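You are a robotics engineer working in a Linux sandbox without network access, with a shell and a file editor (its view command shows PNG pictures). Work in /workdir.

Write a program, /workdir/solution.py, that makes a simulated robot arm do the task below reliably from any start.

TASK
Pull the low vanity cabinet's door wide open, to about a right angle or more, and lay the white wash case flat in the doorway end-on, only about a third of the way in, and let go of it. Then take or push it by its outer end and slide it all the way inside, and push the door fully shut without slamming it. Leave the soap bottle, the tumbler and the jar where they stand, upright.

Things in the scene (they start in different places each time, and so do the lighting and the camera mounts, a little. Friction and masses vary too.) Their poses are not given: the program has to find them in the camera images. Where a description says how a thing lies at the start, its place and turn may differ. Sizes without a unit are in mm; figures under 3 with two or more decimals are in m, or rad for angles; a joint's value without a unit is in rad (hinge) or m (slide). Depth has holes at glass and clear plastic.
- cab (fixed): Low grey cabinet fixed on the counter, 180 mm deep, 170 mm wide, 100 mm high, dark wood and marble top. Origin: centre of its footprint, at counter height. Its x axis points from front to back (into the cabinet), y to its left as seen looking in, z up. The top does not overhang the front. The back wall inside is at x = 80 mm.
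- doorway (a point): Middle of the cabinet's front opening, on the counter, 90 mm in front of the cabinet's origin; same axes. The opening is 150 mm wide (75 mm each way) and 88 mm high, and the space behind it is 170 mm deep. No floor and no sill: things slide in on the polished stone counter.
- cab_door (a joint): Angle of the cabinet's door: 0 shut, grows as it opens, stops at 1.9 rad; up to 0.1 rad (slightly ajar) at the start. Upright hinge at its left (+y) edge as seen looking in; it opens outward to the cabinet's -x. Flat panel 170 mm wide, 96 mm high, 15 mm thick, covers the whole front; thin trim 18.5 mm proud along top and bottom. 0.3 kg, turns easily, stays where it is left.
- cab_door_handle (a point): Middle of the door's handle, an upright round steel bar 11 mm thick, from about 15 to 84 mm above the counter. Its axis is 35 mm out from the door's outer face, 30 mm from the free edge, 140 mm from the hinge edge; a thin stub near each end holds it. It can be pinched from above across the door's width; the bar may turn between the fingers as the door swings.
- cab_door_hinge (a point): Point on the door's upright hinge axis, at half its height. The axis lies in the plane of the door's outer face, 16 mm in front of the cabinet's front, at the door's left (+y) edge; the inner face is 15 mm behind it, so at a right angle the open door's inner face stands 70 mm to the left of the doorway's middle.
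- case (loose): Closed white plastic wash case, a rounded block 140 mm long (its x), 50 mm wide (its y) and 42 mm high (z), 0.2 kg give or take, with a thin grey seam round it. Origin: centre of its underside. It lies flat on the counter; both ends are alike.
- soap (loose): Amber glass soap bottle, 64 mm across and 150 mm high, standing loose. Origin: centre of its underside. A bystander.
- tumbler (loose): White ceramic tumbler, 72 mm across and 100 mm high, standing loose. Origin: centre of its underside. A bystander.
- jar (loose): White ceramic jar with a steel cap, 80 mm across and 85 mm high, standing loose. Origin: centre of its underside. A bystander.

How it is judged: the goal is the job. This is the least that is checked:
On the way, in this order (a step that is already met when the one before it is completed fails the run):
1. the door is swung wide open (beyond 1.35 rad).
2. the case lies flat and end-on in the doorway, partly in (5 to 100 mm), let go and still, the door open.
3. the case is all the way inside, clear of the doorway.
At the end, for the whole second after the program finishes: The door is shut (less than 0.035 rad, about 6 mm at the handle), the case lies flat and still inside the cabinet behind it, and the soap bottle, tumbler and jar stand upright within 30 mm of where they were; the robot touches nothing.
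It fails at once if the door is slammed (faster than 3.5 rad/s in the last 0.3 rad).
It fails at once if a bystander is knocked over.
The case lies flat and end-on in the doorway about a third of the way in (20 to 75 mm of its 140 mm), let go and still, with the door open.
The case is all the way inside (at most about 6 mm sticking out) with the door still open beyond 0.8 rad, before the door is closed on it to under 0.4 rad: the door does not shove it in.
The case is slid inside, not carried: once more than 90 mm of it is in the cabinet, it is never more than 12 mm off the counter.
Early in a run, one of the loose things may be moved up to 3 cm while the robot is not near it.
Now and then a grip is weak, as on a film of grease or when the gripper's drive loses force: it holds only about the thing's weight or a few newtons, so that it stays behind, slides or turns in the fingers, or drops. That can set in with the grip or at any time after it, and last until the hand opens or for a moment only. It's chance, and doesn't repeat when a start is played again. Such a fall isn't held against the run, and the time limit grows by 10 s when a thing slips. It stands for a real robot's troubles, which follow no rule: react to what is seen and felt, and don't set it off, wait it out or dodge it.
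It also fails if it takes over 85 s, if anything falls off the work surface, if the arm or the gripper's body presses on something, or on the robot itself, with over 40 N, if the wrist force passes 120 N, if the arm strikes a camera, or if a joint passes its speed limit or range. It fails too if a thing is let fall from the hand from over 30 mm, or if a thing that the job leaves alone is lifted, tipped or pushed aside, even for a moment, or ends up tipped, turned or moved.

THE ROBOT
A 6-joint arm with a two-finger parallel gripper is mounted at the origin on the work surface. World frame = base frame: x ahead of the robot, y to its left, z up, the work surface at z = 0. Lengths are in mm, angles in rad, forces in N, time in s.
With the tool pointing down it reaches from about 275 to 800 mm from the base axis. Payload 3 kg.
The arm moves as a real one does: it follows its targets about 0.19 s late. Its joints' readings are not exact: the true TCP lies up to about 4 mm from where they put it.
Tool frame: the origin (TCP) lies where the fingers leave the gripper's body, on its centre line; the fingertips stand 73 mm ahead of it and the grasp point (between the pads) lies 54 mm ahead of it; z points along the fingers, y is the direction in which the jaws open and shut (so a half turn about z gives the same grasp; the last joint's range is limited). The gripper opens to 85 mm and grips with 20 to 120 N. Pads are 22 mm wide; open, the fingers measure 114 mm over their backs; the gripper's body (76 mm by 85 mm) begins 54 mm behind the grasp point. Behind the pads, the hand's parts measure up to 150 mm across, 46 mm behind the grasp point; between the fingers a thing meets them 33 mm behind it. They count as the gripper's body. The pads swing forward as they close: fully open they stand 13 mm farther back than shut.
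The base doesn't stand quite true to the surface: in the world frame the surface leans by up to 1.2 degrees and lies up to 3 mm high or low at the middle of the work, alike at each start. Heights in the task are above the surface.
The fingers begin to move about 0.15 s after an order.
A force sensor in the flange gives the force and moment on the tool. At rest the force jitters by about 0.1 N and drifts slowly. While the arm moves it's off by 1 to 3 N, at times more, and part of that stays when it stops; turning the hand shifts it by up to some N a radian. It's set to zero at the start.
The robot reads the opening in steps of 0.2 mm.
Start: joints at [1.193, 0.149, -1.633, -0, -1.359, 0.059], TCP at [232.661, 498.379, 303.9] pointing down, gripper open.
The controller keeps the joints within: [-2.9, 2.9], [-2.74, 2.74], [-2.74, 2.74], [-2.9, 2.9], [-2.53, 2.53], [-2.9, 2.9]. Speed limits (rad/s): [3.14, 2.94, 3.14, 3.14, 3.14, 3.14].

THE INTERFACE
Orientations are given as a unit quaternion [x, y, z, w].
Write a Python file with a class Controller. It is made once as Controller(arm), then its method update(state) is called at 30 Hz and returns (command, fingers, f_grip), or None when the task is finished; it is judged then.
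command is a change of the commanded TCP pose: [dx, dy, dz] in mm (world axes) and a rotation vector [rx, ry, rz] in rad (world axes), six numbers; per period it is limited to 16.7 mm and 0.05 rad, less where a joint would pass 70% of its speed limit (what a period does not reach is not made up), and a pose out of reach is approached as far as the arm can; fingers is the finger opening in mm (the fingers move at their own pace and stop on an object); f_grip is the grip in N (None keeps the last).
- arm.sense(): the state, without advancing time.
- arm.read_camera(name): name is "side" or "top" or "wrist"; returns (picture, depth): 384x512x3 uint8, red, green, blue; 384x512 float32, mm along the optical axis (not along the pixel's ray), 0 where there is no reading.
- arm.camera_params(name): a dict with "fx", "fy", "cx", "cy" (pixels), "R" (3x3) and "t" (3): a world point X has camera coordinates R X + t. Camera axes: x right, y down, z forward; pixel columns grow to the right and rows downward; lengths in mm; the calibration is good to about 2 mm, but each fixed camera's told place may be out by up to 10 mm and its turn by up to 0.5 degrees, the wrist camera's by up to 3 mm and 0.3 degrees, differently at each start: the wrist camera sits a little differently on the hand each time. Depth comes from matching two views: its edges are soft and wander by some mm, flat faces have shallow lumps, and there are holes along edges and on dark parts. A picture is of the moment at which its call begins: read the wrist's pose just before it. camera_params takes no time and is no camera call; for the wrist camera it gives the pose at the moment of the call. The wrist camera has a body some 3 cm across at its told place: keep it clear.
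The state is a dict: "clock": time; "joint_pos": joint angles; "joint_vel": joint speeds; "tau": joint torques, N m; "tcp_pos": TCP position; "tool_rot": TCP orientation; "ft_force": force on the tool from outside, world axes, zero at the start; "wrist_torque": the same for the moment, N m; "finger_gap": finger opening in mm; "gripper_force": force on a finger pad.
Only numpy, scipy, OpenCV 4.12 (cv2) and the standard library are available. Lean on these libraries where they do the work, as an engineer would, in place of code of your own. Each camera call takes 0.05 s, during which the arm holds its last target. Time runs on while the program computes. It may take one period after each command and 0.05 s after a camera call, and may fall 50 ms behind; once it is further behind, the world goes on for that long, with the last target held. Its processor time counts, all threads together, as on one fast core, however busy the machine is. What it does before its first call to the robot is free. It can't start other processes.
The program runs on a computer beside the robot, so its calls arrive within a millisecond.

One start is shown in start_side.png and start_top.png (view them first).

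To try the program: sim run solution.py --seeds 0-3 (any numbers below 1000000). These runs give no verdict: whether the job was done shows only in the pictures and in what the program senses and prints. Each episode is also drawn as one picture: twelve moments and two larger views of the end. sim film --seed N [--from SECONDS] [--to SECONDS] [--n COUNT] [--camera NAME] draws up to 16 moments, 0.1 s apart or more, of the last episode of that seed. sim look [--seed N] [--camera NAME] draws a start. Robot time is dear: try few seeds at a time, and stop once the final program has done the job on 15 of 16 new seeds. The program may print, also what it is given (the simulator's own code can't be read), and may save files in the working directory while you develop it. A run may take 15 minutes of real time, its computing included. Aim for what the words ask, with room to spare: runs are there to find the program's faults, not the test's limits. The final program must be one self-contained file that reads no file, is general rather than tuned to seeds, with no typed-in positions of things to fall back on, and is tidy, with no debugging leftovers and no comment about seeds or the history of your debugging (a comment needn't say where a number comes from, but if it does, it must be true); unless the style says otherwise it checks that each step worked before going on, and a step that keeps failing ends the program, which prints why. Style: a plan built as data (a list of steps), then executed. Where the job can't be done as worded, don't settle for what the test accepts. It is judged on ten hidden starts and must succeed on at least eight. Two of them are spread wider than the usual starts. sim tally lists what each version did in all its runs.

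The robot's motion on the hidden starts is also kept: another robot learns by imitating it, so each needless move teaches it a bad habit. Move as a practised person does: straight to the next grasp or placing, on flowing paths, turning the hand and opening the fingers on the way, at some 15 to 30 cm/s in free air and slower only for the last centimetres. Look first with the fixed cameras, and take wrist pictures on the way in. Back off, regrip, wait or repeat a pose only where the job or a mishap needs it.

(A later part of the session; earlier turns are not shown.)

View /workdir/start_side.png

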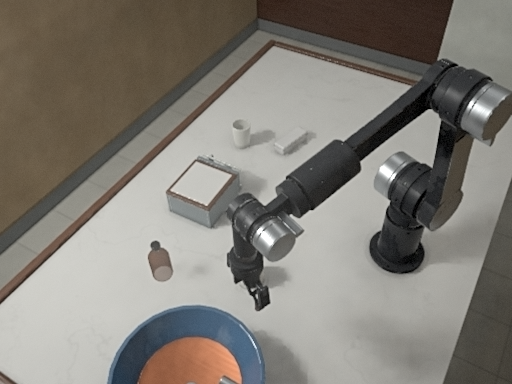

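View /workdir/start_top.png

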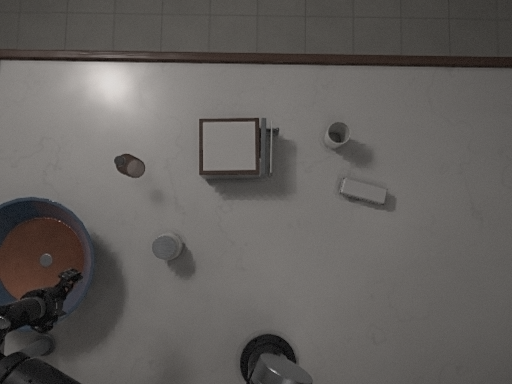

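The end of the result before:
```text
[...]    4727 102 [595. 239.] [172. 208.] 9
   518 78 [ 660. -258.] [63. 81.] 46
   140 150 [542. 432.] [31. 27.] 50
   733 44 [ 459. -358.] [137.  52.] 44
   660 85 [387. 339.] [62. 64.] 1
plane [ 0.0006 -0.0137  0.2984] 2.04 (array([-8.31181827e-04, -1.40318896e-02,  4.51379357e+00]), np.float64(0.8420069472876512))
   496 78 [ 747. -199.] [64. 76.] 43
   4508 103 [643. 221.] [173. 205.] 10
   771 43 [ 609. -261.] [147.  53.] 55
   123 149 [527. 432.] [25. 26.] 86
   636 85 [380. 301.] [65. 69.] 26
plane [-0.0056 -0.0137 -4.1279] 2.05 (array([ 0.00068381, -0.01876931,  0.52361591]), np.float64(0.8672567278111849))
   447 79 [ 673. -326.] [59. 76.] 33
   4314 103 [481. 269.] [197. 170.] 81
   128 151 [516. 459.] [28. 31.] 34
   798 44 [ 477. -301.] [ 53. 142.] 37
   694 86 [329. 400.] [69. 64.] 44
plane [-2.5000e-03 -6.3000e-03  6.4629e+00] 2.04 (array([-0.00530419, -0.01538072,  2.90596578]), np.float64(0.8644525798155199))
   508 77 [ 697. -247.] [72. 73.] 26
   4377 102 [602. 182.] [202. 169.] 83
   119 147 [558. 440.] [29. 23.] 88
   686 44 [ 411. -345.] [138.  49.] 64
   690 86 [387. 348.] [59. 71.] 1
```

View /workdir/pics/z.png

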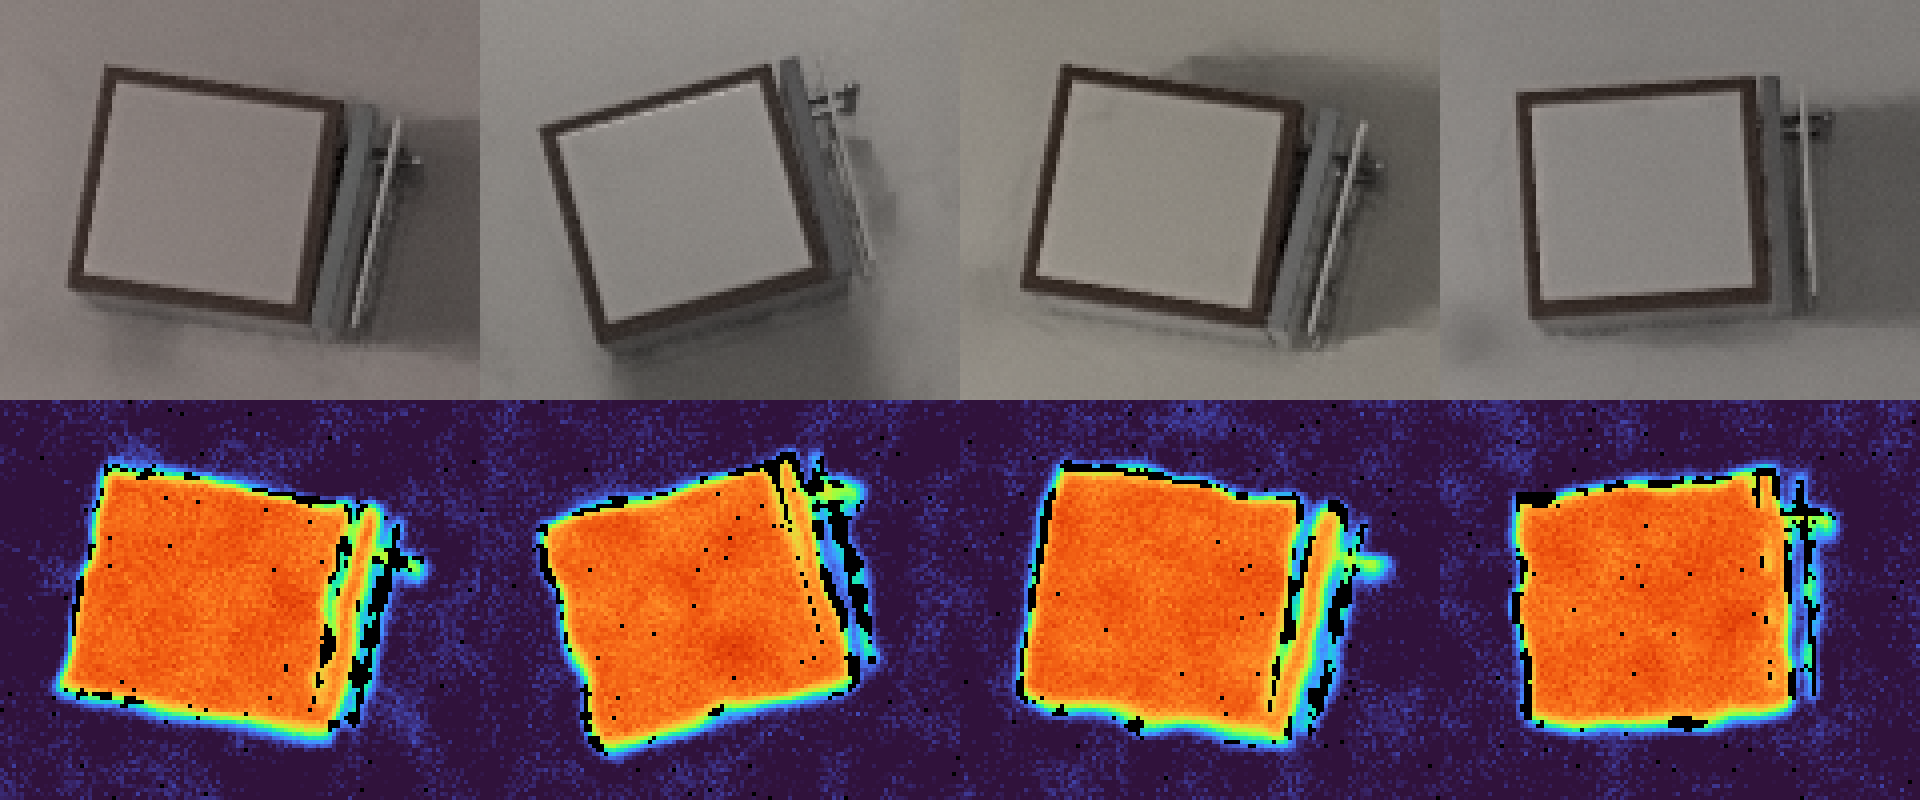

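```bash
cd /workdir; cat > fly.py <<'E'
import numpy as np, pickle, cv2
from scipy.spatial.transform import Rotation as Ro
def rot(yaw,tilt): return Ro.from_euler('ZYX',[yaw,-tilt,np.pi])
class Controller:
    def __init__(s, arm):
        s.arm=arm; s.g=s.run(); s.log=[]; s.shots=[]
    def shot(s,n='wrist'):
        st=s.arm.sense(); p=s.arm.camera_params(n); s.shots.append((n,st,p)+tuple(s.arm.read_camera(n)))
    def go(s,q,T,gap):
        q0=s.q.copy(); n=int(T*30)
        for i in range(1,n+1):
            u=i/n; s.q=q0+(np.array(q)-q0)*(3*u*u-2*u**3); s.gap=gap; yield
        for i in range(15): yield
    def run(s):
        s.shot('top'); _,_,p,im,z=s.shots[0]
        v,u=np.mgrid[:384,:512]
        W=(np.dstack([(u-p['cx'])/p['fx']*z,(v-p['cy'])/p['fy']*z,z])-p['t'])@p['R']
        m=((W[...,2]>80)&(W[...,2]<120)&(W[...,0]>350)&(W[...,1]<420)&(z>0)).astype(np.uint8)
        n,l,st,_=cv2.connectedComponentsWithStats(m); c=W[l==1+st[1:,4].argmax()].mean(0); print(c)
        x,y=c[:2]; h=np.pi/2
        yield from s.go([x,y-40,230,h,0],2.5,85); s.shot()
        yield from s.go([x+45,y-130,190,h,0],1.2,40); s.shot()
        yield from s.go([x+45,y-130,135,h,0],1,0); s.shot()
        yield from s.go([x,y-200,130,h,.8],1.5,20); s.shot()
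        yield from s.go([x-100,y-150,150,0,.4],1.5,66); s.shot(); s.shot('top'); s.shot('side')
        yield from s.go([500,-260,150,h,.35],1.5,75); s.shot(); s.shot('top'); s.shot('side')
    def update(s, st):
        if not s.log:
            s.R=Ro.from_quat(st['tool_rot']); s.p=st['tcp_pos'].copy()
            M=s.R.as_matrix(); s.q=np.r_[s.p+54*M[:,2],np.arctan2(M[1,0],M[0,0]),0]; s.gap=85
        try: next(s.g)
        except StopIteration:
            pickle.dump((s.log,s.shots),open('/workdir/data/fly_%d.pkl'%s.shots[0][2]['t'][2],'wb')); return None
        R=rot(*s.q[3:]); p=s.q[:3]-54*R.as_matrix()[:,2]
        c=np.r_[p-s.p,(R*s.R.inv()).as_rotvec()]; s.p,s.R=p,R
        s.log.append((st,p,R.as_quat(),s.gap))
        return c,s.gap,30
E
sim run fly.py --seeds 4; ls data pics
cat > v3.py <<'E'
import pickle,cv2,numpy as np,glob
L,S=pickle.load(open(glob.glob('data/fly*')[0],'rb'))
def cloud(p,z):
    v,u=np.mgrid[:384,:512]
    return (np.dstack([(u-p['cx'])/p['fx']*z,(v-p['cy'])/p['fy']*z,z])-p['t'])@p['R']
A=[]
for n,st,p,im,z in S[1:]:
    W=cloud(p,z); h=cv2.applyColorMap(np.clip((W[...,2]+10)*2,0,255).astype(np.uint8),cv2.COLORMAP_TURBO); h[z==0]=0
    A.append(np.vstack([im[...,::-1],h])); print(n,st['joint_pos'].round(2),st['finger_gap'],st['ft_force'].round(1))
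cv2.imwrite('pics/f.png',np.vstack([np.hstack(A[:4]),np.hstack([A[4],A[7],A[8],A[9]])]))
for st,p,q,g in L[::6]: print(round(st['clock'],2),p.round(1),(st['tcp_pos']-p).round(1),g,st['finger_gap'],st['ft_force'].round(1))
E
python3 v3.py
```

View /workdir/pics/f.png

```text
seed 4: ran (14.05 s)
  peaks (forces smoothed over 0.04 s; joint_speed as a share of its limit): {'wrist_N': 0.89, 'joint_speed': 0.69}
  printed:
    [565.64301494 179.76539804  95.66709375]
seed 4 drawn, picture: /workdir/pics/film_13_4.png
1 run
data:
fly_1173.pkl
g00.pkl
g01.pkl
g02.pkl
g03.pkl
g04.pkl
g05.pkl
g06.pkl
g07.pkl
g08.pkl
g09.pkl
g10.pkl
g11.pkl

pics:
all_side.png
all_top.png
film_13_4.png
h.png
z.png
wrist [ 0.3   0.24 -1.56  0.   -1.33 -1.27] 84.94200000000001 [ 1.4 -0.5  0.2]
wrist [ 0.13  0.35 -1.52  0.   -1.28 -1.44] 39.93 [ 1.7 -0.7 -0.1]
wrist [ 0.13  0.4  -1.57  0.   -1.17 -1.44] 0.0 [ 1.9 -1.2  0. ]
wrist [-0.36  0.52 -1.55  0.74 -1.46 -2.17] 20.086 [ 2.2 -0.5 -3.6]
wrist [ 0.09 -0.27 -2.3   0.07 -0.68 -0.1 ] 66.066 [-1.   3.9 -1.6]
top [ 0.09 -0.27 -2.3   0.07 -0.68 -0.1 ] 66.066 [-1.1  3.7 -1.3]
side [ 0.09 -0.27 -2.3   0.07 -0.68 -0.1 ] 66.066 [-0.8  4.1 -1.2]
wrist [-0.57  0.47 -1.47  0.29 -1.47 -2.29] 75.02000000000001 [ 2.3 -0.9 -1.6]
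top [-0.57  0.47 -1.47  0.29 -1.47 -2.29] 75.02000000000001 [ 2.7 -0.8 -1.1]
side [-0.57  0.47 -1.47  0.29 -1.47 -2.29] 75.02000000000001 [ 2.1 -1.1 -0.9]
0.0 [232.7 498.  303.3] [-0.2  0.2  0. ] 85 85.426 [0. 0. 0.]
0.25 [240.7 489.4 302.9] [-8.1  8.8  0.5] 85 84.94200000000001 [0.  0.  0.3]
0.45 [259.1 469.6 301.8] [-19.9  21.    1.9] 85 84.94200000000001 [-0.1  1.6  0.4]
0.65 [285.9 440.8 300.3] [-28.2  30.3   2.3] 85 84.94200000000001 [0.3 0.9 0.2]
0.85 [318.9 405.2 298.3] [-35.2  38.1   2.8] 85 84.94200000000001 [ 0.2  1.8 -0.1]
1.05 [356.2 365.1 296.2] [-40.1  43.6   3.3] 85 84.94200000000001 [1.2 1.5 0.9]
1.25 [395.8 322.5 293.9] [-42.7  46.7   3.6] 85 84.94200000000001 [1.2 0.2 0.3]
1.45 [435.5 279.8 291.6] [-43.4  47.1   4.7] 85 84.94200000000001 [ 2.4  0.1 -0.7]
1.65 [473.3 239.1 289.4] [-44.3  43.4   4.1] 85 84.94200000000001 [ 0.6 -1.8 -0.1]
1.85 [507.2 202.6 287.4] [-40.4  39.5   4.2] 85 84.94200000000001 [ 2.1  0.1 -0.1]
2.05 [535.2 172.6 285.8] [-34.2  32.9   4. ] 85 84.94200000000001 [ 1.3 -0.1  0.6]
2.25 [555.1 151.1 284.6] [-25.4  24.    3.5] 85 84.94200000000001 [ 1.4 -0.8 -0.2]
2.45 [564.9 140.5 284. ] [-14.1  12.6   2.8] 85 84.94200000000001 [ 2.  -1.6  0.6]
2.65 [565.6 139.8 284. ] [-2.7  2.1  1.6] 85 84.94200000000001 [ 1.6 -0.9  0.8]
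2.85 [565.6 139.8 284. ] [-0.4  0.2  0.6] 85 84.94200000000001 [ 1.5 -0.2  0.3]
3.05 [565.7 139.6 283.9] [-0.1  0.4  0.8] 40 84.94200000000001 [ 1.4 -0.5  0.2]
3.3 [570.1 130.9 280.1] [-4.1  8.2  4.3] 40 79.376 [ 1.8 -0.3  1.1]
3.5 [579.  113.  272.1] [-10.2  17.6   8.7] 40 51.062000000000005 [ 1.9 -0.1  0. ]
3.7 [590.   91.  262.3] [-11.7  22.8  10.7] 40 39.93 [ 1.2 -0.7  0.3]
3.9 [600.6  69.8 252.9] [-11.3  22.7  10.5] 40 39.93 [ 1.2 -0.4 -1.3]
4.1 [608.3  54.5 246.1] [-8.4 17.   7.9] 40 39.93 [ 1.7 -1.3 -0.5]
4.3 [610.6  49.8 244. ] [-3.1  6.3  3.1] 40 39.93 [ 2.2 -1.7 -1.2]
4.5 [610.6  49.8 244. ] [-0.3  0.7  0.6] 40 39.93 [ 2.  -0.6 -0.3]
4.7 [610.6  49.8 244. ] [0.  0.5 0.7] 40 39.93 [ 2.  -0.7  0.1]
4.95 [610.6  49.8 241.3] [0.  0.5 3.4] 0 39.93 [ 1.9 -0.4  0.1]
5.15 [610.6  49.8 229.7] [ 1.4  0.7 13.4] 0 19.118 [ 1.4  0.3 -0.2]
5.35 [610.6  49.8 213.8] [ 2.5  0.8 19.7] 0 0.0 [ 1.3 -1.3 -0.1]
5.55 [610.6  49.8 198.6] [ 0.6  0.5 17.1] 0 0.0 [ 1.7 -0.8  0. ]
5.75 [610.6  49.8 189.7] [ 0.2  0.5 10.7] 0 0.0 [ 2.  -0.6  0.3]
5.95 [610.6  49.8 189. ] [0.1 0.1 2.2] 0 0.0 [ 1.3 -1.2 -0. ]
6.15 [610.6  49.8 189. ] [ 0.2 -0.3  0.8] 0 0.0 [ 2.2 -0.7 -0.3]
6.35 [610.6  49.6 189. ] [ 0.3 -0.1  0.7] 20 0.0 [ 1.9 -1.2  0. ]
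6.6 [607.7  42.4 188.6] [2.9 6.5 0.8] 20 5.808 [ 2.2 -0.8  0.8]
6.8 [601.5  26.9 187.3] [ 5.3 16.1 -3.2] 20 20.086 [ 1.9  0.1 -0.6]
7.0 [593.4   6.5 184.5] [ 8.7 21.7 -2.4] 20 20.086 [ 2.4 -1.1 -0.2]
7.2 [584.4 -15.3 180.3] [10.3 23.4  0.7] 20 20.086 [ 2.  -1.4 -1.6]
7.4 [576.  -35.3 175.2] [ 9.4 21.7  5.1] 20 20.086 [ 1.9 -1.5 -1.6]
7.6 [569.4 -50.5 170.5] [ 4.5 17.5  1.6] 20 20.086 [ 2.3 -1.  -2.1]
7.8 [565.9 -58.4 167.8] [ 1.7  9.8 -0.2] 20 20.086 [ 3.1 -1.6 -3.5]
8.0 [565.6 -59.  167.6] [-0.8  1.9 -1.4] 20 20.086 [ 2.  -0.3 -3.6]
8.2 [565.6 -59.  167.6] [-0.2  0.4 -0. ] 20 20.086 [ 2.5 -1.  -3.9]
8.4 [565.4 -58.9 167.7] [0.3 0.4 0.5] 66 20.086 [ 2.2 -0.5 -3.6]
8.65 [555.3 -54.5 169.9] [10.4 -4.  -1.7] 66 25.894000000000002 [ 2.8 -1.4 -3.4]
8.85 [534.3 -43.9 174.7] [ 22.1 -10.5  -7.5] 66 55.660000000000004 [ 1.5 -1.  -3.6]
9.05 [508.8 -27.8 180.8] [ 27.8 -20.5  -8.6] 66 66.066 [-0.  -1.3 -2.3]
9.25 [484.4  -8.7 187.2] [ 28.3 -23.2  -7.5] 66 66.066 [ 0.6 -0.4 -3.4]
9.45 [464.8   9.2 193. ] [ 23.8 -23.9  -7.2] 66 66.066 [-0.   1.4 -1.8]
9.65 [451.5  22.6 197.3] [ 21.  -23.5  -7.2] 66 66.066 [ 0.1  2.2 -1.4]
9.85 [445.1  29.3 199.6] [ 15.9 -18.8  -6. ] 66 66.066 [-1.   2.8 -1.6]
10.05 [444.6  29.8 199.7] [ 11.1 -11.9  -2.9] 66 66.066 [-1.8  4.5 -2.2]
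10.25 [444.6  29.8 199.7] [ 10.2 -10.3  -2.2] 66 66.066 [-0.4  4.4 -1.7]
10.45 [444.7  29.3 199.7] [ 9.1 -8.3 -2.3] 75 66.066 [-1.   3.9 -1.6]
10.8 [447.1   8.8 199.8] [ 5.4 12.8 -2.7] 75 71.874 [ 0.2  3.9 -1.3]
11.0 [453.1 -35.2 199.9] [-1.7 40.6 -3.5] 75 75.02000000000001 [-0.5  5.2 -1.3]
11.2 [462.3 -93.  200.1] [-5.3 61.7 -2.9] 75 75.02000000000001 [-0.9  3.  -1.7]
11.4 [ 473.8 -154.7  200.3] [-7.8 73.9 -1.9] 75 75.02000000000001 [-0.9  3.  -2.3]
11.6 [ 485.3 -211.2  200.5] [-6.5 71.7 -0.6] 75 75.02000000000001 [-0.7  0.6 -2.9]
11.8 [ 494.7 -254.3  200.6] [-3.3 58.8 -0.2] 75 75.02000000000001 [ 2.  -0.8 -1.4]
12.0 [ 499.6 -276.9  200.7] [ 1.3 37.1 -0.7] 75 75.02000000000001 [ 2.7 -3.1 -1.1]
12.2 [ 500.  -278.5  200.7] [ 6.  14.8 -1.4] 75 75.02000000000001 [ 2.8 -1.6 -1.7]
12.4 [ 500.  -278.5  200.7] [ 6.7  7.7 -1.6] 75 75.02000000000001 [ 2.6 -1.4 -0.8]
```

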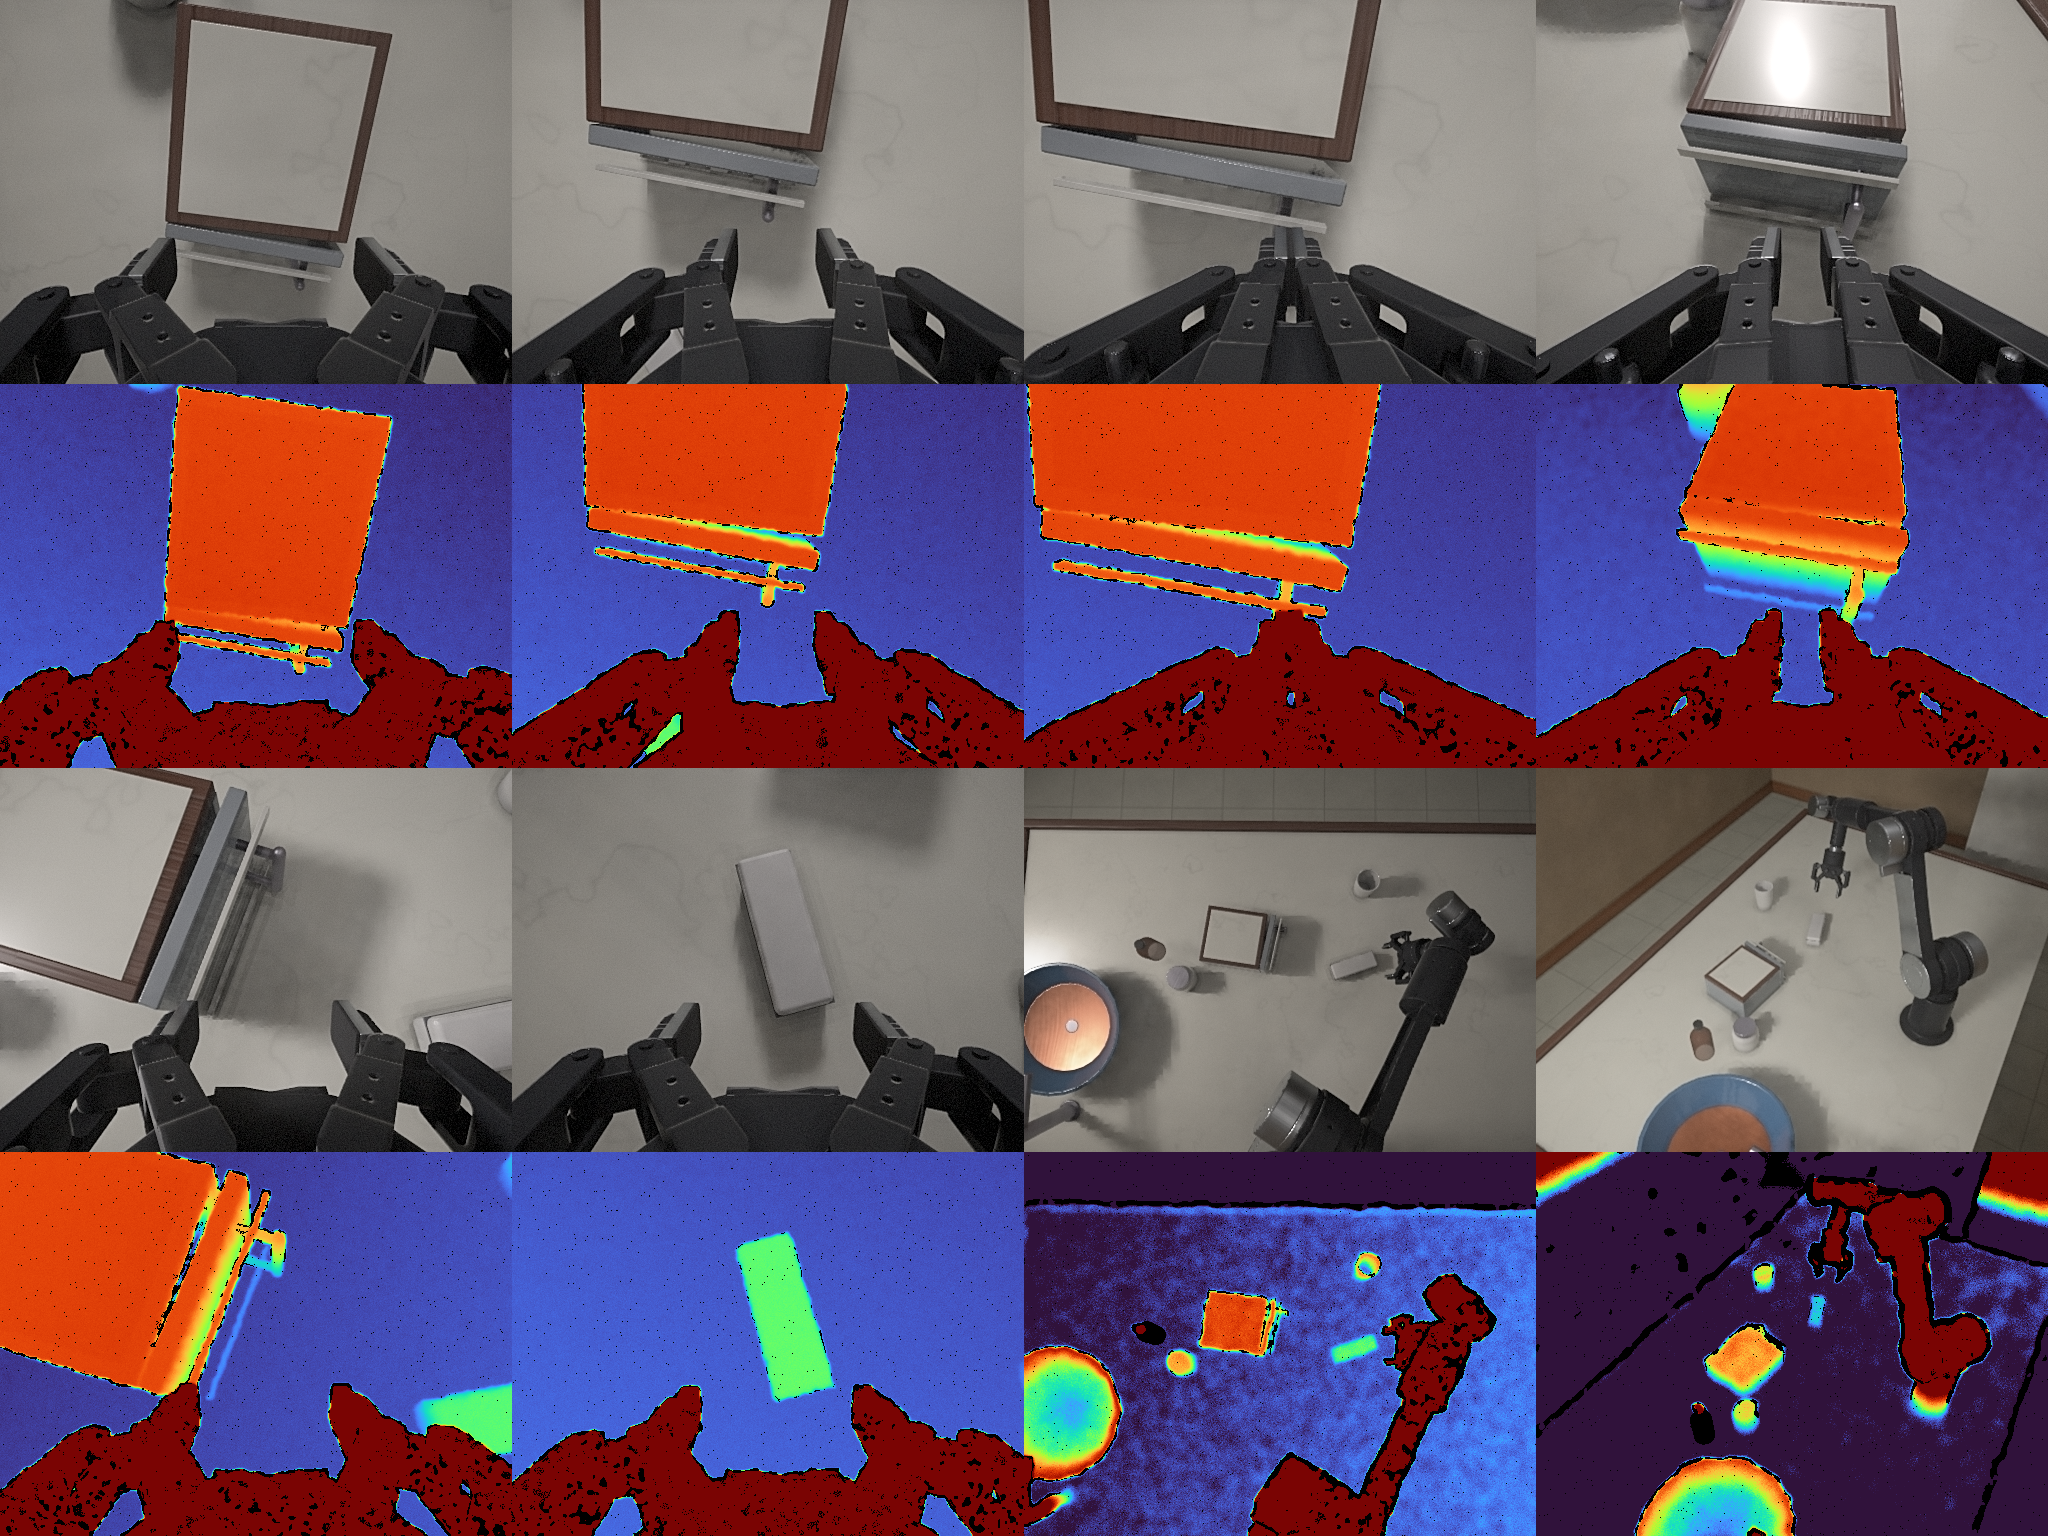

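```bash
cd /workdir; cat > v4.py <<'E'
import pickle,cv2,numpy as np,glob
L,S=pickle.load(open(glob.glob('data/fly*')[0],'rb'))
def cloud(p,z):
    v,u=np.mgrid[:384,:512]
    return (np.dstack([(u-p['cx'])/p['fx']*z,(v-p['cy'])/p['fy']*z,z])-p['t'])@p['R']
def plane(W,ok):
    P=W[ok&(abs(W[...,2])<20)][::7]
    A=np.c_[P[:,:2],np.ones(len(P))]; m=np.ones(len(P),bool)
    for t in (6,3,2,2):
        c=np.linalg.lstsq(A[m],P[m,2],rcond=None)[0]; m=abs(A@c-P[:,2])<t
    return c
from scipy.spatial.transform import Rotation as Ro
out=[]
for i,(n,st,p,im,z) in enumerate(S):
    W=cloud(p,z); c=plane(W,z>0); print(n,c.round(4),'z at(550,0)',c@[550,0,1])
    if i not in(1,2,4): continue
    R=Ro.align_vectors([[0,0,1]],[[-c[0],-c[1],1]])[0].as_matrix()
    W=(W-[0,0,c[2]])@R.T; g=im[...,1]
    if i==1:
        m=(abs(W[...,2]-100)<4)&(g>110)&(z>0); m=cv2.morphologyEx(m.astype(np.uint8),cv2.MORPH_CLOSE,np.ones((3,3)))
        k,l,s,_=cv2.connectedComponentsWithStats(m); m=(l==1+s[1:,4].argmax())&(z>0)
        r=cv2.minAreaRect(W[m][:,:2].astype(np.float32)); print(r,np.median(W[m][:,2]))
        a=np.radians(r[2] if r[2]>45 else r[2]+90); C=np.array([[np.cos(a),-np.sin(a),0],[np.sin(a),np.cos(a),0],[0,0,1]]); o=np.r_[r[0],0]
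    Q=((W-o)@C)[z>0]; col=im[z>0]
    A=np.zeros((900,640,3),np.uint8); B=A.copy()
    k=(Q[:,2]<110)&(Q[:,2]>5)
    for q,cc in zip(Q[k],col[k]):
        cv2.circle(A,(int(320-q[1]*3),int(360-q[0]*3)),1,cc[::-1].tolist(),-1)
        if 20<q[1]<70 or -62<q[1]<-48: cv2.circle(B,(int((q[0]+180)*5),int((400 if q[1]>0 else 880)-q[2]*3.5)),0,(255,255,255))
    for x in range(-160,101,10): cv2.line(A,(0,360-x*3),(15 if x%50 else 40,360-x*3),(0,255,0)); cv2.line(B,((x+180)*5,0),((x+180)*5,900),(0,60 if x%50 else 160,0))
    out.append(np.vstack([A,B]))
    for lo,hi in((-85,-80),(-60,60),(-104,-99),(-128,-122),(-156,-146)):
        k=(Q[:,0]>lo)&(Q[:,0]<hi)&(abs(Q[:,1])<60)&(Q[:,2]>70)&(Q[:,2]<110)
        if k.any(): print(lo,np.percentile(Q[k,2],[50,90]).round(1),np.median(Q[k,:2],0).round(1))
cv2.imwrite('pics/o.png',np.hstack(out))
E
python3 v4.py
```

View /workdir/pics/o.png

```text
top [-0.0039 -0.0122  1.46  ] z at(550,0) -0.6642871616417942
wrist [-0.0057 -0.0155  4.0471] z at(550,0) 0.9188420123290788
((573.7932739257812, 187.6079864501953), (156.02511596679688, 145.86012268066406), 82.51506042480469) 100.3088095316779
-85 [ 99.2 100.1] [-82.5   0.2]
-60 [100.3 101.2] [5.2 0.9]
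-104 [97.2 98.1] [-101.1   -9.4]
-128 [91.  92.8] [-125.6   14.1]
-156 [79.4 82.4] [-147.7  -51.5]
wrist [-0.0058 -0.0149  3.7746] z at(550,0) 0.5956333295795155
-85 [ 99.4 100.2] [-82.5   1. ]
-60 [100.3 101.3] [-30.   -3.7]
-104 [97.3 98.2] [-101.3   -2.9]
-128 [91.3 93.4] [-125.8   20.6]
-156 [81.9 83.7] [-148.6  -52. ]
wrist [-0.0058 -0.0149  3.4988] z at(550,0) 0.30119768453331197
wrist [-0.0029 -0.0128  2.6116] z at(550,0) 1.0024641002949681
-85 [ 99.3 100. ] [-82.5  -5.2]
-60 [100.3 101. ] [-10.4  -1.4]
-104 [97.4 98.1] [-101.8    5.3]
-128 [91.2 93.3] [-125.7    9.5]
-156 [79.7 83.2] [-150.7  -51.8]
wrist [-0.0063 -0.0128  3.0382] z at(550,0) -0.44921261669445967
top [-0.0037 -0.0122  1.4182] z at(550,0) -0.6314686752410994
side [-6.00000e-04 -6.70000e-03 -1.34819e+01] z at(550,0) -13.817547018014148
wrist [-0.0036 -0.0122  2.4316] z at(550,0) 0.45346337800256276
top [-0.0035 -0.0124  1.3086] z at(550,0) -0.6134296088409616
side [-4.00000e-04 -7.20000e-03 -1.33548e+01] z at(550,0) -13.581680907514707
```

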